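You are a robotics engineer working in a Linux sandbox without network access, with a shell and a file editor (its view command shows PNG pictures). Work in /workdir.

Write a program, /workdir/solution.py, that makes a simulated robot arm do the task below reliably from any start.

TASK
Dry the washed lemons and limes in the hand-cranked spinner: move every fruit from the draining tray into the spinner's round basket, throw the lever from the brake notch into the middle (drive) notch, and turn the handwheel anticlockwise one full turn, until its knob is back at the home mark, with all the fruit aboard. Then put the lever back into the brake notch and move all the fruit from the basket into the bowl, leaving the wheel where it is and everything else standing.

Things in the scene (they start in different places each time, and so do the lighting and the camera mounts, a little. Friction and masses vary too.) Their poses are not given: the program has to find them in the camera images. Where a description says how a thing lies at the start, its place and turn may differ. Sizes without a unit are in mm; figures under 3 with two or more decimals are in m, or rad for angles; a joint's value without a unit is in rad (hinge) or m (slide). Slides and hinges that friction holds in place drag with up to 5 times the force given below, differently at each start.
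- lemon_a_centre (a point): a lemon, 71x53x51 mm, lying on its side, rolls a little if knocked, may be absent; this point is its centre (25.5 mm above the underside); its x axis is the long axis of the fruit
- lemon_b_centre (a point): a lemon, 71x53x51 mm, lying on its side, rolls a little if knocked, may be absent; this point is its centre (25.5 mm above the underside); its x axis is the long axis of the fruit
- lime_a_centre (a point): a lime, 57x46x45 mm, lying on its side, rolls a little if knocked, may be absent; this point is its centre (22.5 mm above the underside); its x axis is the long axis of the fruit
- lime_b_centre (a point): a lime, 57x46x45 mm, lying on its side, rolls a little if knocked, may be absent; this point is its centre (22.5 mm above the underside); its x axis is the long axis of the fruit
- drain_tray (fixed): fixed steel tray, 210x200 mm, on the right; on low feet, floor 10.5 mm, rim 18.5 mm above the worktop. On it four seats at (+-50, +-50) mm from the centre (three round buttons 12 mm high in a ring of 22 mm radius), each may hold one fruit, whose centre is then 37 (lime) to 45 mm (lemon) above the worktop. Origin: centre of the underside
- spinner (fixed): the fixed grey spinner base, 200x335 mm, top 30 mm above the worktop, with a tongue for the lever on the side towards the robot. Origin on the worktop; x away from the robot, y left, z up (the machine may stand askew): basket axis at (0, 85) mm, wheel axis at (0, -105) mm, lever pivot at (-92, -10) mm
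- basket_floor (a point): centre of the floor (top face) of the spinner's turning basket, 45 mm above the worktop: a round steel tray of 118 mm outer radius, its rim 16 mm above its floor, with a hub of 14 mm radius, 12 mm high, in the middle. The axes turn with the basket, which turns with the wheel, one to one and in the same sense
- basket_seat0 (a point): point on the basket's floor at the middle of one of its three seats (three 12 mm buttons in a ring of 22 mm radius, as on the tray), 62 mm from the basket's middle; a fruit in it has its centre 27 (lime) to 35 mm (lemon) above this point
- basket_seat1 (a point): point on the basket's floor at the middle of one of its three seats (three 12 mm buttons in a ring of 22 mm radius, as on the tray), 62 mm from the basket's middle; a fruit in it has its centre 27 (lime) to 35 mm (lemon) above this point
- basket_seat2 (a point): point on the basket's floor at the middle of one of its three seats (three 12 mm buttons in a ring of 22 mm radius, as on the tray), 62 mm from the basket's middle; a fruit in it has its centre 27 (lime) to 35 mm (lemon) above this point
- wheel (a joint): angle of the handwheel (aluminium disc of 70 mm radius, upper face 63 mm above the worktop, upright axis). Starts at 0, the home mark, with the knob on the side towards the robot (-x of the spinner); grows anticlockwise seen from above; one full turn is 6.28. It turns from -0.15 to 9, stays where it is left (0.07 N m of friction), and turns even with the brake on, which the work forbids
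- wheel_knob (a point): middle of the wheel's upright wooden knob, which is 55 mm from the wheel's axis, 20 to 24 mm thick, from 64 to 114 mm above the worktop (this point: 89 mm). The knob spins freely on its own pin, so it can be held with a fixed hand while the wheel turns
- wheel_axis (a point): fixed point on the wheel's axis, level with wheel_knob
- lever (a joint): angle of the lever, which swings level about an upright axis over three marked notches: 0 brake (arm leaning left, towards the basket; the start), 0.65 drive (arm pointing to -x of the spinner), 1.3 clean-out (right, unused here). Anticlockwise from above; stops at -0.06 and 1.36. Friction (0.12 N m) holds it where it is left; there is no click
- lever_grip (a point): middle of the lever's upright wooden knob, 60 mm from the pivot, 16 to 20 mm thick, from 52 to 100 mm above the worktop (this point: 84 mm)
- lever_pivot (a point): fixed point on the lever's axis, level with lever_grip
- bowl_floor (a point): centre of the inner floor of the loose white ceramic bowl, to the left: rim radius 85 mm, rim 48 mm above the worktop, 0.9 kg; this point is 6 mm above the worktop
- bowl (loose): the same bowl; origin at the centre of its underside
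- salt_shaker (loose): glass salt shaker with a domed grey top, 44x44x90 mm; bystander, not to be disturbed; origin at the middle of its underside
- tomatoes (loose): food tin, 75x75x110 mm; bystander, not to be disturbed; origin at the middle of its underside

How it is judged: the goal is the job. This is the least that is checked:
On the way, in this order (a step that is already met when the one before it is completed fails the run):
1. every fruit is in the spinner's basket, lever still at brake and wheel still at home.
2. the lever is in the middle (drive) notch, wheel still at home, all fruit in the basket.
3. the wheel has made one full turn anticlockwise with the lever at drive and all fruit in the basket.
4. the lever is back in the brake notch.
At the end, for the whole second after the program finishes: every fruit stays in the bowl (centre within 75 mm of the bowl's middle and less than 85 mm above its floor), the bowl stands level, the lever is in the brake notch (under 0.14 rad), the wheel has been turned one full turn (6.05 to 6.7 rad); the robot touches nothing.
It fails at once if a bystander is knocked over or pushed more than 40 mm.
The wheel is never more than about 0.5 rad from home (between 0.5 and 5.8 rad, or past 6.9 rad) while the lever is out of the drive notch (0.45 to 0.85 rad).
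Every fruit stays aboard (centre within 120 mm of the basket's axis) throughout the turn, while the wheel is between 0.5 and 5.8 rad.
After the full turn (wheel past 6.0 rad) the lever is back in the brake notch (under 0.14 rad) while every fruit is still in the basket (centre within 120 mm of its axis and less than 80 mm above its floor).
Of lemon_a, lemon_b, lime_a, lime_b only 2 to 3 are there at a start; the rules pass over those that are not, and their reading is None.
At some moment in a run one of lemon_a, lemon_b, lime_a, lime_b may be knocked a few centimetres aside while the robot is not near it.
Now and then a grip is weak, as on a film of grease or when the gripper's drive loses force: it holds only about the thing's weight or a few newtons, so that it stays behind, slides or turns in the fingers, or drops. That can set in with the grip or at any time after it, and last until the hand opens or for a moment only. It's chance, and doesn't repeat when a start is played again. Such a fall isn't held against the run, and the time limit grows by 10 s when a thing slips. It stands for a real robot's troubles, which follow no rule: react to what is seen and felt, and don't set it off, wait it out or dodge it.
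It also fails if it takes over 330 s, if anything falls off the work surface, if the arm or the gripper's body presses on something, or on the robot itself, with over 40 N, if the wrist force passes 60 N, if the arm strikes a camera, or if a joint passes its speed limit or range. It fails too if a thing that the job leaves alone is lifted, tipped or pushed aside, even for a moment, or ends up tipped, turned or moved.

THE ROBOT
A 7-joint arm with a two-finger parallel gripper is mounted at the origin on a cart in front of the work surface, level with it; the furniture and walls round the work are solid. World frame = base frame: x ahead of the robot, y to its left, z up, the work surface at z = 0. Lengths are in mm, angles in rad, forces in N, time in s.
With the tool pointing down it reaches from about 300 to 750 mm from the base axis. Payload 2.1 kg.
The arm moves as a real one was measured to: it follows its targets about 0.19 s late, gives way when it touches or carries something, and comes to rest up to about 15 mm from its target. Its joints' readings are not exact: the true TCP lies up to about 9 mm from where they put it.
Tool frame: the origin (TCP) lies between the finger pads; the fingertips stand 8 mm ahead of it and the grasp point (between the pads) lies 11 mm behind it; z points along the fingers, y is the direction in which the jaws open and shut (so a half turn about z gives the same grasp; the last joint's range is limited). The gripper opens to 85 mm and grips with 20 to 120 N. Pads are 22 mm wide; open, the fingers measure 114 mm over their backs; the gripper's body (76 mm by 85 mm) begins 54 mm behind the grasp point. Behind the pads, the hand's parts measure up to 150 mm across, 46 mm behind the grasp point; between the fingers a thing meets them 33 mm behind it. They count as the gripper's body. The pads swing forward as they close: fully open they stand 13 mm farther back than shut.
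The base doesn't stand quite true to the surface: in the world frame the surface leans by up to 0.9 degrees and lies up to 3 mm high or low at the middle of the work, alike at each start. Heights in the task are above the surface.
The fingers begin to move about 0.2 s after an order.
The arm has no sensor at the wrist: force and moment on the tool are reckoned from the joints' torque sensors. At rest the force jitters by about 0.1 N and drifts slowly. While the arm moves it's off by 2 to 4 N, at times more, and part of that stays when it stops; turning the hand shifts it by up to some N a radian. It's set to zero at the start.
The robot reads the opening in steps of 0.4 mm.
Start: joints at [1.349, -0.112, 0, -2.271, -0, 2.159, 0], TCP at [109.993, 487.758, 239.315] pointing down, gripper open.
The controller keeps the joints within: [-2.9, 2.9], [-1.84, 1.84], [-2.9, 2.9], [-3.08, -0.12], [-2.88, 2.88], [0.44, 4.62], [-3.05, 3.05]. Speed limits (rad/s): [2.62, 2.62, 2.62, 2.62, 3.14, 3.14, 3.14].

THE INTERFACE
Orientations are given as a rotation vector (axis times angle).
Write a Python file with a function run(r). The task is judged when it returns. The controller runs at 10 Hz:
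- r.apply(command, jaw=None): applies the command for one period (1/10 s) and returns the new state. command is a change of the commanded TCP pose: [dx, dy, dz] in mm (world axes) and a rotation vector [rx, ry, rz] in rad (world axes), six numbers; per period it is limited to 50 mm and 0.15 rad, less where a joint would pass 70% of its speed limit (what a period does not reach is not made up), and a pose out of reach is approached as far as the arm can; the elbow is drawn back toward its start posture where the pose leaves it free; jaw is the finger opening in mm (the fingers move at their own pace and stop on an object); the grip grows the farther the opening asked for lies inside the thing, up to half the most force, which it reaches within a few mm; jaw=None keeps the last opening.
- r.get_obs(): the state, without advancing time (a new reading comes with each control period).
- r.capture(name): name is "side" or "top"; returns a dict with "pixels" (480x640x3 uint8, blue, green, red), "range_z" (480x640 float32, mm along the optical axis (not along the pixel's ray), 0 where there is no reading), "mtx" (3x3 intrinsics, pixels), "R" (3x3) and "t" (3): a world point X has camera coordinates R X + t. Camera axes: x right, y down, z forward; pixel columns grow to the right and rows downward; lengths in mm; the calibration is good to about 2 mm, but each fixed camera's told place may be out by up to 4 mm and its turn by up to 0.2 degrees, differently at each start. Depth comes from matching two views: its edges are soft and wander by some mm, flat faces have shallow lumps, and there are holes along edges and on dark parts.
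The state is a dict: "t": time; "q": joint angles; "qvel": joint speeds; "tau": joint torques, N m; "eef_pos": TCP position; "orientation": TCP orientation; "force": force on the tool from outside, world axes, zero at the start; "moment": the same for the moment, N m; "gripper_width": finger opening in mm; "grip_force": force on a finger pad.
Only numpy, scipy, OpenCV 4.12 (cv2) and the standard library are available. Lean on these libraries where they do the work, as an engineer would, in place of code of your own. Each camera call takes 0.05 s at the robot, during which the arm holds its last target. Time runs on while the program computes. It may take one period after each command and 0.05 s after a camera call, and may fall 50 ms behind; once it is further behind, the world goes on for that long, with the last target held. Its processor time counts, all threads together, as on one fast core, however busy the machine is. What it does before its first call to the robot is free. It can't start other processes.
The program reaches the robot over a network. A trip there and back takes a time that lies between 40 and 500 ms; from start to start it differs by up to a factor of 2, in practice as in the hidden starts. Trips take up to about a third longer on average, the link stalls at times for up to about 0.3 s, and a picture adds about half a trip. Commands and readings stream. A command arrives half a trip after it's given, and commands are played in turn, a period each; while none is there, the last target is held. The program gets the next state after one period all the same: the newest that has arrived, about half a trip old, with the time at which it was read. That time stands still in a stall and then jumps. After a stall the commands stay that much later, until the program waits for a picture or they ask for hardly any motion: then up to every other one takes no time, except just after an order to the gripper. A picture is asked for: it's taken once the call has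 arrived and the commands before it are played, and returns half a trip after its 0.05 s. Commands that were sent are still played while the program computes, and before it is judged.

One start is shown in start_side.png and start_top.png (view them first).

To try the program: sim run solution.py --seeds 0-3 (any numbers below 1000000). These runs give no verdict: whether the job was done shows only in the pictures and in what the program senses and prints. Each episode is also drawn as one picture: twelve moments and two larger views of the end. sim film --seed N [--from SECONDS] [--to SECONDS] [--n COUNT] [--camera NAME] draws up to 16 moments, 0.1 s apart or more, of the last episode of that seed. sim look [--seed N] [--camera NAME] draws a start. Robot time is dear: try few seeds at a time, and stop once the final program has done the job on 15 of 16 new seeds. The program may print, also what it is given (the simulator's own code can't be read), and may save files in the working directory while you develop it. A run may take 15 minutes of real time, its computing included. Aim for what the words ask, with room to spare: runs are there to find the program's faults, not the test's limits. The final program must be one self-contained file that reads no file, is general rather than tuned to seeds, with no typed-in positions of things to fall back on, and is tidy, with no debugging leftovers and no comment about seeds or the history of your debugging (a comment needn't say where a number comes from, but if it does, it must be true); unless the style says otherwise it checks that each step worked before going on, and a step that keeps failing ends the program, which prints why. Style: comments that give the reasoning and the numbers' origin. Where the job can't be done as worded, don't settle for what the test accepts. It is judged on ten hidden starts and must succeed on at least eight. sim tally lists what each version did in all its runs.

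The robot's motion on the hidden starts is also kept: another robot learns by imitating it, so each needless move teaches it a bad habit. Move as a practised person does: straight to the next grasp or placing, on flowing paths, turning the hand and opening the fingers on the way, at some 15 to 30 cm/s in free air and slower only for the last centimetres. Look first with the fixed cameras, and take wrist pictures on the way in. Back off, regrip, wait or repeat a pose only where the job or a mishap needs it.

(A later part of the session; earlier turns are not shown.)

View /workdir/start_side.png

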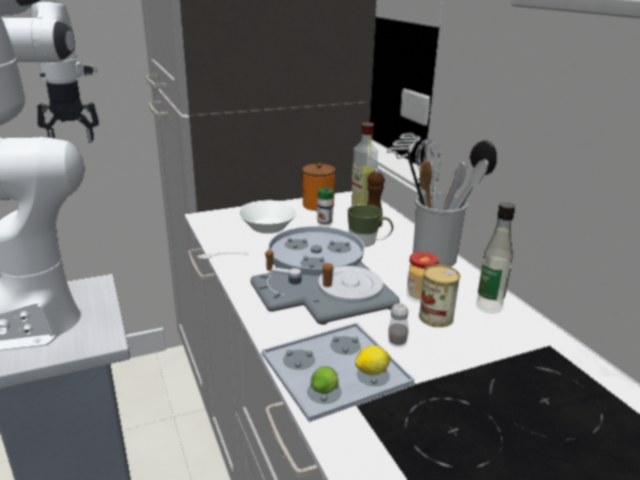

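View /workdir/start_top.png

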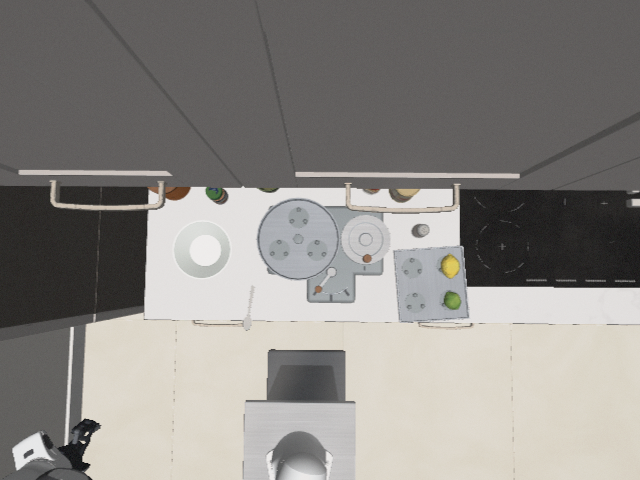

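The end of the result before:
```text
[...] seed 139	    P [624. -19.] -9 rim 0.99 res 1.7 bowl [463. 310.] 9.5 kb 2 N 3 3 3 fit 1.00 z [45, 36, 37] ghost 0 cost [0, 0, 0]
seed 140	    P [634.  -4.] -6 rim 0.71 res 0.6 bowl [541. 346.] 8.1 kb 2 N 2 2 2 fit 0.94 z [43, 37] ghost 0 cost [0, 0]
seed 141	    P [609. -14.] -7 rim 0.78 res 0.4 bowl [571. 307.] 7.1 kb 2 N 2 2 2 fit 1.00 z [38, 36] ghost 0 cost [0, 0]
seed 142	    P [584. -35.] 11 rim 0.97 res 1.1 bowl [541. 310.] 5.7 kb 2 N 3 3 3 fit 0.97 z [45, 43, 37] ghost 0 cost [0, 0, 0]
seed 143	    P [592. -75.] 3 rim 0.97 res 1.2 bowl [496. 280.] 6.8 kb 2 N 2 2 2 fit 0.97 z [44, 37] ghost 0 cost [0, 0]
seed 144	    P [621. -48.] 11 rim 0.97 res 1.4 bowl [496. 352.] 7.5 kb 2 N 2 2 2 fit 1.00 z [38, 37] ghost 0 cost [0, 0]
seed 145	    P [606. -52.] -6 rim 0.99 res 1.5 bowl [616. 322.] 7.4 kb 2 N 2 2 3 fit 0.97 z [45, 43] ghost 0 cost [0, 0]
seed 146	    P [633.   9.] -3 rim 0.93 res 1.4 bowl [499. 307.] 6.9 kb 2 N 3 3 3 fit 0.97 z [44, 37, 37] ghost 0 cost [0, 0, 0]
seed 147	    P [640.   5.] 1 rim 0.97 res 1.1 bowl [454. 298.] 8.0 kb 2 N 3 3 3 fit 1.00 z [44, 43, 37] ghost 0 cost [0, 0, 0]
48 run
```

```bash
cd /workdir; sed -n '1,95p' dev/src.py; echo ...; sed -n '/^def hand_offset/,/^# ====.* The hand/p' dev/src.py
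```

```bash
cd /workdir; sed -n '/^class Arm/,$p' dev/src.py; grep -v '#DEV' dev/src.py | awk 'length>100{print FILENAME": "$0}'
```

```text
"""Dry lemons and limes in the hand-cranked spinner.

Load the basket, lever to drive, one turn of the wheel, lever to brake, fruit into the bowl.

Frames.  The fixed cameras and the joint readings each err by several mm, together more than
a 22 mm pad forgives.  So all places are kept in one "scene" frame, that of the top camera with
the worktop at z = 0.  The side camera is fitted to it, and the hand is measured in it.

Flow.  Pictures hold the arm up, so they are taken while the fingers open or close.  They
check the step before and find the next thing to do.  Units: mm, rad, N, s.
"""
from collections import Counter, deque, namedtuple
from dataclasses import dataclass
from itertools import product

import cv2
import numpy as np
from scipy import ndimage
from scipy.optimize import least_squares
from scipy.spatial import KDTree
from scipy.spatial.transform import Rotation

cv2.setNumThreads(1)                    # the time of all threads is charged to the program
TURN = 2 * np.pi
UP = np.array([0.0, 0.0, 1.0])

# ---- The things, from the task's description (heights above the worktop) ----
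BASKET_AT, WHEEL_AT, LEVER_AT = (0, 85), (0, -105), (-92, -10)      # in the spinner's frame
BASKET_RADIUS, BASKET_FLOOR, BASKET_RIM, SEAT_RADIUS = 118, 45, 61, 62
BOWL_RADIUS, BOWL_RIM, BOWL_FLOOR = 85, 48, 6
BOWL_FLAT = 47                          # radius of its flat floor, read off the pictures
TRAY_FLOOR = 10.5
BRAKE, DRIVE = 0.0, 0.65

# A knob on a crank.  rest: its bearing in the spinner's frame at joint angle 0.
Crank = namedtuple("Crank", "name pivot radius rest bottom top thickness")
WHEEL = Crank("wheel", WHEEL_AT, 55, np.pi, 64, 114, 24)
LEVER = Crank("lever", LEVER_AT, 60, np.pi - DRIVE, 52, 100, 20)

# half: half axes of the body (the described length less the pointed ends).  hue: OpenCV's
# scale, read off the pictures.  on_seat: height of the centre above the floor of a seat.
Kind = namedtuple("Kind", "name half hue on_seat")
LEMON = Kind("lemon", np.array([33.0, 26.5, 25.5]), (21, 32), 33)
LIME = Kind("lime", np.array([26.5, 23.0, 22.5]), (33, 52), 27)
WOOD_HUE = (6, 17)

# ---- The wrist, measured in the pictures; heights are behind the TCP ----
# The cap's rim is a sloping ellipse, given in the tool frame as it is with joint 7 at zero.
CAP_MIDDLE = np.array([2.4, 3.0, -343.0])
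CAP_HALF_AXES = np.array([[34.2, 0, 9.2], [0, 33.2, 0]])
FLANGE_HEIGHT, FLANGE_RADIUS = 162, 32
BODY_RADIUS = 36
GUIDE_GRIP = np.array([48, 48, -182])   # its middle, in the tool frame

# The part of the worktop that the arm can reach with the tool down, generously.
WORK_LOW, WORK_HIGH = np.array([370, -620, -15]), np.array([810, 465, 135])
CUPBOARD_Y = 460                        # side of the tall cupboard at the worktop's left end

# ---- Motion ----
PERIOD = 0.1
LAG = 3                                 # periods until a command shows: 0.19 s and a trip
SPEED, GENTLE_SPEED, CRANK_SPEED = 290, 70, 130
ACCEL, SIDEWAYS_ACCEL, CRANK_ACCEL = 600, 900, 250
TURN_RATE = 1.35                        # the controller allows 1.5 rad/s
DROOP = 5                               # touching down, the TCP is this much lower than it reads
CONTACT = 7                             # above the 2 to 4 N that the force is off in motion
RELEASE = 16                            # the fingers open by this much to let a fruit go
FORCE_LIMIT = 28                        # the stiffest lever takes 10 N; the task allows 40


class GiveUp(Exception):
    """The job cannot go on; the message says why."""


def norm(v):
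    return np.linalg.norm(v, axis=-1)


def wrap(angle, period=TURN):
    return (angle + period / 2) % period - period / 2


def heading(angle):
    """Level unit vector(s) with this bearing."""
    return np.stack([np.cos(angle), np.sin(angle), np.zeros_like(angle)], axis=-1)


def bearing(v):
    return np.arctan2(v[..., 1], v[..., 0])


def about_z(angle):
    c, s = np.cos(angle), np.sin(angle)
    return np.array([[c, -s, 0], [s, c, 0], [0, 0, 1]])

...
def hand_offset(top, top_state, side, side_state, expected):
    """From where the joint readings put the TCP to where it is in the scene; None if unsure.

    The top camera sees the dark round cap on the wrist, the side camera the gripper's black
    body and the white flange above it.  All are centred on the tool's axis.
    """
    def equations(view, points, along, across):
        """Each dark-to-bright edge found gives one linear equation for the offset."""
        found, scores = view.edges(points, across, 18, brightening)
        # Sliding along the edge or along the line of sight does not show in the picture.
        normal = np.cross(points - view.camera.eye, along)
        normal /= (normal * across).sum(1)[:, None]
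        return np.c_[normal, found][scores > 0.03]

    wrist = Rotation.from_rotvec(top_state["orientation"]).as_matrix() @ about_z(-top_state["q"][6])
    circle = ring(0, 1, 36)
    points = top_state["eef_pos"] + (CAP_MIDDLE + circle[:, :2] @ CAP_HALF_AXES) @ wrist.T
    along = np.roll(points, 1, axis=0) - np.roll(points, -1, axis=0)
    cap = equations(top, points, along, circle @ wrist.T)

    tcp, tool = side_state["eef_pos"], Rotation.from_rotvec(side_state["orientation"]).as_matrix()
    back, facing = -tool[:, 2], bearing(side.camera.eye - tcp)
    guide = tcp + tool @ GUIDE_GRIP

    def in_view(points):
        """The arm's guiding grip sticks out of the flange and hides what is behind it."""
        in_front = (guide - tcp) @ heading(facing) > -20
        return np.array([not in_front or off_ray(side.camera, p, guide) > 42 for p in points])

    out = heading(facing + np.linspace(-0.8, 0.8, 18))
    out -= np.outer(out @ back, back)
    points = tcp + FLANGE_HEIGHT * back + FLANGE_RADIUS * out
    flange = equations(side, points[in_view(points)], np.cross(out, back)[in_view(points)], back)
    out = np.repeat(heading(facing + np.array([-1, 1]) * np.pi / 2), 12, axis=0)
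    points = tcp + np.outer(np.tile(np.linspace(122, 150, 12), 2), back) + BODY_RADIUS * out
    body = equations(side, points[in_view(points)], back, out[in_view(points)])

    groups = (cap, flange, body)
    # Without the flange the height is hardly seen, and stays as expected.
    system = np.vstack([*groups, np.r_[UP, expected[2]] * (3 if len(flange) < 6 else 0.2)])
    offset = expected
    for scale in (4, 1):                # widely tolerant first, then strict
        offset = least_squares(lambda x: system[:, :3] @ x - system[:, 3], offset,
                               loss="cauchy", f_scale=scale).x
    agree = [np.sum(np.abs(g[:, :3] @ offset - g[:, 3]) < 3.5) for g in groups]
    hand_offset.dev = offset, agree, [len(g) for g in groups], np.array([np.median(g[:, 3] - g[:, :3] @ offset) if len(g) else 0 for g in groups]) #DEV
    return offset if agree[0] >= 20 and norm(offset) < 20 else None


def solid_points(camera, shot):
    """Points on things that stand up, without the smears that soft depth edges leave."""
    depth = shot["range_z"]
    step = cv2.morphologyEx(depth, cv2.MORPH_GRADIENT, np.ones((3, 3)))
    # The worktop, at its most slanting, steps by some 2 % of the depth over three pixels.
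    points, _ = camera.cloud(dict(shot, range_z=depth * (step < 0.015 * depth)), 2)
    return points[in_work_area(points - [40, 0, 0]) & (points[:, 2] > 25)]


def grid(x0, x1, y0, y1, z):
    return np.mgrid[x0:x1 + 1:6, y0:y1 + 1:6, z:z + 1].reshape(3, -1).T.astype(float)


class Scene:
    """What is known of the things on the worktop."""

    def __init__(self, top_shot, side_shot):
        self.top, self.side = Camera(top_shot), Camera(side_shot)
        top, side = View(self.top, top_shot), View(self.side, side_shot)
        self.spinner = Spinner(top)
        self.bowl = find_bowl(self.top.cloud(top_shot, 1)[0])
        self.register_side(top, side)
        self.fruit = self.fruit_on_tray(top, side)
        self.count = Counter(f.kind.name for f in self.fruit)
        if not self.fruit:
            raise GiveUp("no fruit is to be seen on the tray")

        points = np.vstack([solid_points(self.top, top_shot), solid_points(self.side, side_shot)])
        known = np.vstack([self.fixtures(), *(f.centre for f in self.fruit)])
        self.clutter = points[KDTree(known[:, :2]).query(points[:, :2])[0] > 45]
        self.clutter = np.vstack([self.clutter, grid(400, 800, CUPBOARD_Y, CUPBOARD_Y, 200)])
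        self.clutter_tree = KDTree(self.clutter)

    @staticmethod
    def fruit_on_tray(top, side):
        """On the tray a centre is 37 to 45 mm up; look-alikes (lids, labels) are higher."""
        return [f for f in find_fruit(top, side) if f.from_above and f.centre[2] < 65]

    def register_side(self, top, side):
        """Fit the side camera to the knobs and the fruit, whose heights the task gives."""
        knobs = {}
        for crank in (WHEEL, LEVER):
            head = self.spinner.knob(crank) - UP * crank.thickness / 2
            for candidate in knob_heads(side, crank):
                if off_ray(self.side, candidate, head) < 20:
                    knobs[crank] = head, self.side.project(candidate)
        pairs = list(knobs.values())
        for f in self.fruit_on_tray(top, side):
            above, beside = (fit_fruit(f.kind, f.centre, [(v, f.centre)])[0] for v in (top, side))
            centre = self.top.on_level(self.top.project(above), TRAY_FLOOR + f.kind.on_seat)
            pairs.append((centre, self.side.project(beside)))
        if len(pairs) < 2:
            raise GiveUp("the two cameras do not show the same things")
        self.side.fit_to(*map(np.array, zip(*pairs)))
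        # From the side, half a pixel left over is 0.04 rad of a crank; it is taken off later.
        self.knob_bias = {(self.side, crank): self.side.on_level(pixel, head[2]) - head
                          for crank, (head, pixel) in knobs.items()}

    def in_basket(self, f):
        return (norm((f.centre - self.spinner.basket)[:2]) < BASKET_RADIUS - 8
                and BASKET_FLOOR + 10 < f.centre[2] < BASKET_FLOOR + 75)

    def in_bowl(self, f):
        return norm((f.centre - self.bowl)[:2]) < 68 and f.centre[2] < BOWL_FLOOR + 80

    def update_fruit(self, top, side, held=None):
        """Take in new pictures (top may be None).  Fruit that is hidden is kept in mind."""
        seen = [f for f in find_fruit(top, side) if self.clutter_tree.query(f.centre)[0] > 15
                and self.clutter_tree.query(f.centre + 15 * UP)[0] > 8]
        if held:
            seen = [f for f in seen if norm(f.centre - held.centre) > 38]
        fruit = []
        for kind in (LEMON, LIME):
            wanted = self.count[kind.name] - (held is not None and held.kind is kind)
            before = [f for f in self.fruit if f.kind is kind]
            now = []
            for f in sorted((f for f in seen if f.kind is kind), key=lambda f: not f.from_above):
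                # Two centres cannot be nearer than a fruit is thick: that is one seen twice.
                if all(norm(f.centre - other.centre) > 36 for other in now) and len(now) < wanted:
                    now.append(f)
            for i, f in enumerate(now):
                old = min(before, key=lambda old: norm(old.centre - f.centre), default=None)
                if old and norm(old.centre - f.centre) < 25:
                    before.remove(old)
                    # A side view cannot better a view from above, only confirm it.
                    if (old.from_above and not f.from_above
                            and off_ray(self.side, f.centre, old.centre) < 6):
                        now[i] = old
            before.sort(key=lambda old: -min((norm(old.centre - f.centre) for f in now), default=0))
            fruit += (now + before)[:wanted]
        self.fruit = fruit

    def update_crank(self, crank, views):
        """Read the crank's angle off the first picture that shows its knob."""
        spinner = self.spinner
        for view in views:
            for head in knob_heads(view, crank):
                head = head - self.knob_bias.get((view.camera, crank), 0)
                angle = spinner.angle_at(crank, head, spinner.angle[crank])
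                if norm((head - spinner.knob(crank, angle))[:2]) < 6:
                    self.set_crank(crank, angle)
                    return

    def set_crank(self, crank, angle):
        if crank is WHEEL:              # the basket turns with it, and so does the fruit aboard
            turn, axis = angle - self.spinner.angle[WHEEL], self.spinner.basket
            for f in filter(self.in_basket, self.fruit):
                f.centre, f.axis = axis + about_z(turn) @ (f.centre - axis), f.axis + turn
        self.spinner.angle[crank] = angle

    def fixtures(self):
        """Points on the upper edges and faces of the spinner and the bowl."""
        spinner = self.spinner
        # The base and its tongue, the latter read off the pictures.
        base = np.vstack([grid(-100, 100, -158, 177, 30), grid(-180, -100, -75, 60, 30)])
        rim, wheel = at_height(spinner.basket, BASKET_RIM), spinner.place(WHEEL_AT, WHEEL.bottom)
        return np.vstack([
            spinner.origin + base @ about_z(spinner.yaw).T,
            ring(rim, BASKET_RADIUS, 120), ring(rim, BASKET_RADIUS - 6, 120),
            ring(rim - 4 * UP, 13, 12), ring(wheel, 70, 72), ring(wheel, 15, 12) + 8 * UP,
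            np.linspace(spinner.place(LEVER_AT, 60), at_height(spinner.knob(LEVER), 55), 12),
            ring(spinner.place(LEVER_AT, 60), 13, 12),
            *(ring(spinner.knob(c) - 6 * UP, c.thickness / 2, 12) for c in (WHEEL, LEVER)),
            *(ring(at_height(self.bowl, z), r, 90) for r, z in
              np.linspace([BOWL_FLAT, BOWL_FLOOR], [BOWL_RADIUS - 3, BOWL_RIM], 10))])

    def obstacles(self, start, end=None, but=None):
        """Points on all things (but one fruit) near a place or a straight way, and how near."""
        dome = np.vstack([ring(UP * np.sin(e), np.cos(e), 20) for e in (0, 0.35, 0.7, 1.1, 1.5)])
        fruit = [dome * f.kind.half @ about_z(f.axis).T + f.centre for f in self.fruit if f is not but]
        points = np.vstack([self.clutter, self.fixtures(), *fruit])
        way, apart = np.zeros(2) if end is None else (end - start)[:2], (points - start)[:, :2]
        apart = norm(apart - np.outer(np.clip(apart @ way / (way @ way + 1), 0, 1), way))
        return points[apart < 110], apart[apart < 110]


# ========================================== The hand ==========================================
```

```text
class Arm:
    """The arm, commanded in the scene frame with the tool pointing down."""

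    def __init__(self, robot):
        self.robot, self.state = robot, robot.get_obs()
        self.sent = np.array(self.state["eef_pos"], float)
        self.yaw = bearing(Rotation.from_rotvec(self.state["orientation"]).as_matrix()[:, 0])
        self.sightings = []             # (joint readings' TCP, its offset to the scene)
        self.speed = 0.0
        self.least_width = None         # while something is held: below this it is lost

    def offset(self, point):
        """The readings' error changes slowly with the pose, so near sightings count most."""
        if not self.sightings:
            return -DROOP * UP
        places, offsets = np.array(self.sightings).transpose(1, 0, 2)
        return np.average(offsets, axis=0, weights=(norm(places - point) ** 2 + 100 ** 2) ** -2)

    @property
    def tcp(self):
        return self.state["eef_pos"] + self.offset(self.state["eef_pos"])

    @property
    def aim(self):
        return self.sent + self.offset(self.sent)

    @property
    def width(self):
        return self.state["gripper_width"]

    def take(self, state):
        if state["t"] > self.state["t"]:
            moved = norm(state["eef_pos"] - self.state["eef_pos"])
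            self.speed = moved / (state["t"] - self.state["t"])
        self.state = state

    def capture(self, name):
        """A picture, and the state that arrives with it, which is of the same moment."""
        shot = self.robot.capture(name)
        self.take(self.robot.get_obs())
        return shot, self.state

    def step(self, point=None, yaw=None, jaw=None):
        """One period.  Steps stay within the controller's limits, so `sent` stays true."""
        move = np.zeros(3) if point is None else point - self.offset(point) - self.sent
        move *= 45 / max(norm(move), 45)
        turn = 0.0 if yaw is None else np.clip(yaw - self.yaw, -0.145, 0.145)
        self.sent, self.yaw = self.sent + move, self.yaw + turn
        self.take(self.robot.apply([*move, 0, 0, turn], jaw))
        if self.least_width and self.width < self.least_width:
            self.least_width = None
            raise Mishap("it slipped out of the fingers")

    def wait(self, done, periods):
        for _ in range(periods):
            if done():
                break
            self.step()
        return done()

    def yaw_for(self, jaw_axis, point):
        """Of the tool yaws that give this jaw axis, the handiest one that is allowed."""
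        yaws = jaw_axis + np.pi / 2 + np.pi * np.arange(-8, 9)
        # Joint 7 reads bearing minus yaw; towards its end, 3.05, the elbow swings instead.
        # The guiding grip, 60 by 95 mm, points 45 degrees clockwise of the tool's x and must miss the cupboard.
        guide = yaws - np.pi / 4
        leftmost = point[1] + 95 * np.sin(guide) + 30 * np.abs(np.cos(guide))
        allowed = (np.abs(yaws - bearing(point)) < 2.3) & (leftmost < CUPBOARD_Y - 15)
        # Leaning to the middle of the range saves a half turn later on.
        return min(yaws[allowed], key=lambda yaw: abs(yaw - self.yaw) + 0.5 * abs(yaw))

    def effort(self, point, jaw_axis):
        """Length of the way to a pose.  A radian of turn takes about as long as 150 mm."""
        return norm(point - self.aim) + 150 * abs(self.yaw_for(jaw_axis, point) - self.yaw)

    def travel(self, goal, yaw, cruise, rise_to=0.0, fall_from=0.0, jaw=None, land=False):
        """Arch over to the goal: straight up to `rise_to`, straight down from `fall_from`.

        With `land` the way down is gentle, ends at a contact, and is waited for.
        Returns whether it went all the way.
        """
        start, yaw0 = self.aim, self.yaw
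        self.goal = goal #DEV
        # Joint friction ends a descent nearer to the base than asked: by 0.6 % of the reach,
        # and 1 % when the arm lands straight from an arch (measured).
        end = goal + at_height(goal, 0) * (0.010 if cruise and land else 0.006)
        leave = at_height(start, max(start[2], rise_to))
        arrive = at_height(end, max(end[2], fall_from))
        corners = [leave, arrive]
        if cruise:
            corners[1:1] = [at_height(p, max(p[2], cruise)) for p in (leave, arrive)]
            middle = (corners[1] + corners[2]) / 2
            if norm(middle[:2]) < 330:  # swing out round the arm's base
                corners.insert(2, at_height(400 * middle / norm(middle[:2]), middle[2]))
        path = timed_path(start, corners, end, yaw - yaw0, 25 * land)
        say('   travel', round(self.state['t'], 2), land, start, goal, 'yaw %.2f by %.2f up %.0f cruise %.0f down %.0f' % (yaw, yaw - yaw0, rise_to, cruise or 0, fall_from), len(path), 'off', self.offset(goal)) #DEV

        calm = deque([self.state["force"][2]], 4)

        def touches():
            """The force reading wanders by some N in motion; a contact is a quick rise."""
            rise = self.state["force"][2] - np.median(calm)
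            near = land and norm((goal - self.tcp)[:2]) < 20 and self.tcp[2] < goal[2] + 50
            if rise < 2.5 or not near:
                calm.append(self.state["force"][2])
            if near and rise > CONTACT:
                self.step(at_height(self.aim, self.tcp[2]))
                return True
            return False

        for i, (*point, turned) in enumerate(path):
            if i > LAG and norm(self.state["force"]) > FORCE_LIMIT:
                self.step(self.tcp)
                raise Mishap("the hand ran into something")
            if touches():
                return False
            clear = point[2] > start[2] + 35 or i > len(path) / 3
            self.step(np.array(point), yaw0 + turned, jaw if clear else None)

        # The fingers start 0.2 s after their order, so they may be told when the hand is near.
        for i in range(15 * land):
            miss = goal - self.tcp
            if touches():
                return False
            if norm(miss[:2]) < 6 and abs(miss[2]) < 6:
                break
            if i > LAG and self.speed < 10 and miss[2] < -6:
                return False            # it rests on something, too lightly to be felt
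            # Should friction stop the arm farther aside, aim past the goal by as much.
            self.step(self.aim + np.clip(at_height(miss, 0), -8, 8) if i in (5, 11) else None)
        return True


# =========================================== The job ===========================================

class Job:
    def __init__(self, robot):
        self.arm = Arm(robot)
        self.scene = Scene(self.arm.capture("top")[0], self.arm.capture("side")[0])
        self.spinner = self.scene.spinner
        self.doing, self.dried, self.failed = None, False, []

    def work(self):
        tries = Counter()
        while step := self.next_step():
            self.doing, action = step
            say(f"{self.arm.state['t']:.1f} {self.doing}", [round(a, 3) for a in self.spinner.angle.values()], [(f.kind.name, *f.centre.round().astype(int).tolist(), f.from_above) for f in self.scene.fruit]) #DEV
            # A step is due once, or once for each fruit; slips and knocks may add a few tries.
            tries[self.doing] += 1
            if tries[self.doing] > self.scene.count.total() + 8:
                raise GiveUp(f"the step '{self.doing}' keeps failing")
            try:
                action()
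            except Mishap as mishap:
                print(f"{self.doing}: {mishap}")
                self.step_back()

    def next_step(self):
        """The next thing to do, by what is known now; None when all is done."""
        scene, angle = self.scene, self.spinner.angle
        if len(scene.fruit) < scene.count.total():
            return "find all the fruit", self.search
        if not self.dried and not all(map(scene.in_basket, scene.fruit)):
            return "load the basket", self.load
        # The margins lie well inside the notches and the task's 6.05 to 6.7 rad.
        if not -0.15 < angle[WHEEL] - TURN < 0.25:
            if abs(angle[LEVER] - DRIVE) > 0.14:
                return "lever to drive", lambda: self.crank(LEVER, DRIVE)
            return "turn the wheel", lambda: self.crank(WHEEL, TURN)
        if angle[LEVER] > BRAKE + 0.1:
            return "lever to brake", lambda: self.crank(LEVER, BRAKE - 0.02)
        if not all(map(scene.in_bowl, scene.fruit)):
            return "fill the bowl", self.unload
        if norm(self.arm.aim - self.lookout()) > 20:
            return "check the result", self.step_back
        return None

    # ---- Looking ----

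    def look(self, held=None, gripped=None):
        """Use both cameras to bring the hand, the cranks and the fruit up to date."""
        arm, scene = self.arm, self.scene
        top_shot, top_state = arm.capture("top")
        side_shot, side_state = arm.capture("side")
        top, side = View(scene.top, top_shot), View(scene.side, side_shot)
        say('   look miss', arm.tcp - getattr(arm, 'goal', 0), 'v %.0f' % arm.speed) #DEV
        if arm.speed < 30:
            offset = hand_offset(top, top_state, side, side_state, arm.tcp - side_state["eef_pos"])
            say("   hand", arm.state["eef_pos"], offset is not None, *hand_offset.dev) #DEV
            if offset is not None:
                arm.sightings.append((side_state["eef_pos"], offset))
        for crank in (WHEEL, LEVER):
            if crank is not gripped:
                scene.update_crank(crank, (top, side))
        scene.update_fruit(top, side, held)

    def glance(self):
        side = View(self.scene.side, self.arm.capture("side")[0])
        self.scene.update_crank(LEVER, [side])
        self.scene.update_fruit(None, side)

    def lookout(self):
        """Drawn back to the worktop's edge, the arm hides nothing from the top camera."""
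        return np.array([325, np.clip(self.arm.aim[1], -400, 250), 190])

    def step_back(self):
        """Let go, draw the arm back, and look until nothing rolls any more."""
        arm, scene = self.arm, self.scene
        if arm.width < 30 or arm.state["grip_force"] > 1:
            arm.least_width = None
            arm.step(jaw=arm.width + 20)
            arm.wait(lambda: arm.state["grip_force"] < 1, 6)
        if norm(arm.aim - self.lookout()) > 20:
            self.go(self.lookout(), arm.yaw)
            arm.wait(lambda: arm.speed < 60, 5)
        for _ in range(12):
            before = [f.centre for f in scene.fruit]
            self.look()
            if all(scene.in_bowl(f) or any(norm((f.centre - c)[:2]) < 3 for c in before)
                   for f in scene.fruit):
                break

    def search(self):
        self.step_back()
        if len(self.scene.fruit) < self.scene.count.total():
            raise Mishap("a fruit is nowhere to be seen")

    # ---- Fruit ----

    def clear_height(self, point, least, but=None):
        """The TCP height above a point, `least` or more up, at which the hand is free of all."""
        points, apart = self.scene.obstacles(point, but=but)
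        return max(point[2] + least, points[apart < 62, 2].max(initial=0) + 22)

    def go(self, goal, yaw, drop=0.0, jaw=None):
        """Arch to the goal no higher than needed, so that a fruit that slips does not fall far.

        With a `drop` the hand lands, coming straight down at least so far.
        """
        start = self.arm.aim
        points, apart = self.scene.obstacles(start, goal)
        # A held fruit hangs 18 mm below the TCP, and the arm sags and cuts corners by some mm.
        # Past the fingers' backs, 55 mm out, the hand's underside rises.
        above = 45 if self.arm.least_width else 32
        over = (points[:, 2] + above - 1.5 * np.maximum(apart - 55, 0)).max(initial=0)
        rise_to = self.clear_height(start, 18) if start[2] < over else start[2]
        fall_from = self.clear_height(goal, drop) if drop else goal[2]
        cruise = max(over, fall_from + 20 * (goal[2] < over))
        return self.arm.travel(goal, yaw, cruise, min(rise_to, cruise - 20), fall_from, jaw, drop > 0)

    def pick(self, candidates):
        """Grasp the handiest of these fruit.  Returns it, or None if the plan is out of date."""
        arm, scene = self.arm, self.scene
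        if not any(f.from_above for f in candidates):
            raise Mishap("the fruit has moved, or is hidden from above")
        plans = {f: plan_grasp(scene, f, self.failed) for f in candidates if f.from_above}
        fruit = min(plans, key=lambda f: 20 * plans[f].cost + arm.effort(*plans[f][:2]))
        grasp = plans[fruit]
        say("   grasp", grasp) #DEV
        if grasp.cost > 30:
            raise Mishap("there is no room for the fingers round the fruit")

        # Stop short for a last look, as the fruit may have been knocked meanwhile.
        yaw = arm.yaw_for(grasp.jaw_axis, grasp.tcp)
        above = at_height(grasp.tcp, self.clear_height(grasp.tcp, 58, fruit))
        self.go(above, yaw, jaw=grasp.opening)
        if arm.sightings:
            self.glance()
        else:                           # the first time, the hand itself has to be measured
            arm.wait(lambda: arm.speed < 25, 8)
            self.look()
        fruit = next((f for f in scene.fruit if f.from_above and f.kind is fruit.kind
                      and norm(f.centre - fruit.centre) < 6), None)
        if not fruit or not self.still_due():
            return None

        if not arm.travel(grasp.tcp, yaw, None, fall_from=above[2] - 25, land=True):
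            self.failed.append(grasp)
            raise Mishap("a finger met something on the way down")
        scene.fruit.remove(fruit)
        self.close_on(2 * fruit.kind.half[1], held=fruit)
        say("   held", arm.tcp - grasp.tcp, arm.width, arm.state["grip_force"]) #DEV
        return fruit

    def close_on(self, thickness, **in_hand):
        """Close the fingers, look round meanwhile, and make sure that they hold."""
        arm = self.arm
        # Far enough inside for the full grip, and for a loss to show in the opening.
        arm.step(jaw=max(thickness - 24, 2))
        self.look(**in_hand)
        arm.wait(lambda: arm.state["grip_force"] > 15 or arm.width < 0.7 * thickness, 5)
        if not 0.7 * thickness < arm.width < 1.3 * thickness + 6:
            raise Mishap(f"the fingers closed to {arm.width:.0f} mm, not {thickness:.0f}")
        arm.least_width = 0.7 * thickness

    def put(self, fruit, centre, jaw_axis):
        """Carry the held fruit until its centre is at `centre`, and let go."""
        arm, scene = self.arm, self.scene
        goal = centre + UP * (arm.tcp[2] - fruit.centre[2])
        whole_way = self.go(goal, arm.yaw_for(jaw_axis, goal), drop=35)
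        say("   put", whole_way, arm.tcp - goal, arm.width, arm.state["force"]) #DEV
        # A contact on the last stretch only means that the fruit is down sooner.
        opening, arm.least_width = min(arm.width + RELEASE, 85), None
        arm.step(jaw=opening)
        fruit.centre, fruit.axis, fruit.from_above = centre, jaw_axis + np.pi / 2, False
        self.look(held=fruit)
        scene.fruit.append(fruit)
        arm.wait(lambda: arm.width > opening - 6, 5)

    def still_due(self):
        return self.next_step()[0] == self.doing

    def load(self):
        scene = self.scene
        fruit = self.pick([f for f in scene.fruit if not scene.in_basket(f)])
        if not fruit:
            return

        def room(spot):
            return min((norm((spot - f.centre)[:2]) for f in scene.fruit), default=np.inf)

        # The handiest free seat; if rolled fruit blocks them all, the roomiest bit of floor.
        # About 1 N sideways turns the basket.  So the fruit is let go 4 mm up, not pressed in,
        # and lies with the jaws along a radius, where closing on it later makes no torque.
        basket = self.spinner.basket
        free = [seat for seat in self.spinner.seats() if room(seat) > 66]
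        spot = (min(free, key=lambda seat: self.arm.effort(seat, bearing(seat - basket))) if free
                else max(ring(basket, SEAT_RADIUS + 6, 36), key=room))
        self.put(fruit, spot + UP * (fruit.kind.on_seat + 4), bearing(spot - basket))

    def unload(self):
        arm, scene = self.arm, self.scene
        self.dried = True
        fruit = self.pick([f for f in scene.fruit if not scene.in_bowl(f)])
        if not fruit:
            return
        # The lowest place off the middle, which stays free for the others.  With the fruit
        # pointing roughly at the middle, the fingers have room between neighbours and wall.
        points, parts = scene.obstacles(scene.bowl)[0], hand_parts(arm.width + RELEASE, arm.width)
        options = []
        for side, radius, skew in product(np.arange(12) * TURN / 12, (24, 33, 42), (0, 0.5, -0.5)):
            place, jaw_axis = scene.bowl + radius * heading(side), side + skew + np.pi / 2
            height = resting_height(points, place, jaw_axis, fruit.kind, parts,
                                    arm.tcp[2] - fruit.centre[2])
            cost = height + 2 * abs(skew) + arm.effort(place, jaw_axis) / 30
            options.append((cost, at_height(place, height), jaw_axis))
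        self.put(fruit, *min(options, key=lambda option: option[0])[1:])

    # ---- Cranks ----

    def crank(self, crank, goal):
        """Take the knob, lead it round to the goal angle, and let go."""
        arm, spinner = self.arm, self.spinner

        # The pads face along the knob's way at the goal, so the end angle does not hang on
        # friction.  The lever's knob does not spin: there the hand turns with it.
        def yaw_at(angle):
            return spinner.yaw + (angle - DRIVE if crank is LEVER else 0)

        # The tips go 22 mm down the knob: past its head, yet above loose fruit and the rim.
        knob = spinner.knob(crank) - 15 * UP
        opening = crank.thickness + 28
        if not self.go(knob, yaw_at(spinner.angle[crank]), drop=32, jaw=opening):
            raise Mishap("a finger met something on the way down")
        say("   at knob", arm.tcp - knob, arm.state["force"]) #DEV
        self.close_on(crank.thickness, gripped=crank)
        say("   closed", arm.tcp - knob, arm.state["force"], arm.width) #DEV
        if self.still_due():
            self.swing(crank, goal, yaw_at)
        # Aim at where the hand is, so that it does not spring on as the fingers open.
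        arm.least_width = None
        arm.step(at_height(arm.tcp, arm.aim[2]), jaw=opening)
        arm.wait(lambda: arm.width > crank.thickness + 1, 8)

    def swing(self, crank, goal, yaw_at):
        """Lead the held knob round its circle until the hand, as measured, is at the goal.

        The arm is soft and the drag unknown, so the target has to run some way ahead.
        """
        arm, spinner, radius = self.arm, self.spinner, crank.radius

        def on_circle(angle):
            return spinner.knob(crank, angle) - 15 * UP

        lead = angle = spinner.angle_at(crank, arm.tcp, spinner.angle[crank])
        way, speed = np.sign(goal - angle), 0.0
        rest = arm.aim - on_circle(lead)        # what the landing had to steer; it fades
        unseen = deque([0.0], LAG + 2)            # steps sent that cannot show in the state yet
        for _ in range(150):
            # Run freely while the target is short of the goal; then creep by what is left.
            left = way * (goal - angle) * radius
            limit = np.sqrt(2 * CRANK_ACCEL * max(way * (goal - lead) * radius, 0) + 25 ** 2)
            speed = min(speed + CRANK_ACCEL * PERIOD, CRANK_SPEED, limit,
                        max(4 * (left - sum(unseen)), 0))
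            unseen.append(speed * PERIOD)
            lead += way * speed * PERIOD / radius
            rest[:2] *= 0.85
            time = arm.state["t"]
            arm.step(on_circle(lead) + rest, yaw_at(lead))
            if arm.state["t"] == time:          # the link stalls: nothing sent has shown
                unseen[-1] += unseen[0]
            angle = spinner.angle_at(crank, arm.tcp, angle)
            self.scene.set_crank(crank, angle)
            say("      sw %.2f lead %.2f ang %.2f r %.1f z %.1f" % (arm.state["t"], lead, angle, norm((arm.tcp - spinner.place(crank.pivot))[:2]), arm.tcp[2]), arm.state["force"], round(arm.width, 1), round(arm.state["grip_force"]), level=2) #DEV
            if way * (goal - angle) * radius < 2:
                return
            if norm(arm.state["force"]) > FORCE_LIMIT or way * (lead - goal) * radius > 35:
                break
        arm.step(arm.tcp)
        raise Mishap(f"the {crank.name} is stuck at {angle:.2f} rad")


def run(r):
    try:
        Job(r).work()
        print("done")
    except GiveUp as reason:
        print("stopped:", reason)
-:         hue, saturation, value = (np.median(x[core]) for x in (view.hue, view.saturation, view.value))
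-:         fruit = [dome * f.kind.half @ about_z(f.axis).T + f.centre for f in self.fruit if f is not but]
-:     for skew, spare, along, lift in product(np.arange(-5, 7) * np.pi / 12, (24, 14), (0, 6, -6), (0, 4)):
-:         options.append((Grasp(tcp, fruit.axis + skew + np.pi / 2, min(width + spare, 85), price), width))
-:         alike = sum(norm(old.tcp - grasp.tcp) < 5 and abs(wrap(old.jaw_axis - grasp.jaw_axis, np.pi)) < 0.15
-:         # The guiding grip, 60 by 95 mm, points 45 degrees clockwise of the tool's x and must miss the cupboard.
-:         return self.arm.travel(goal, yaw, cruise, min(rise_to, cruise - 20), fall_from, jaw, drop > 0)
```

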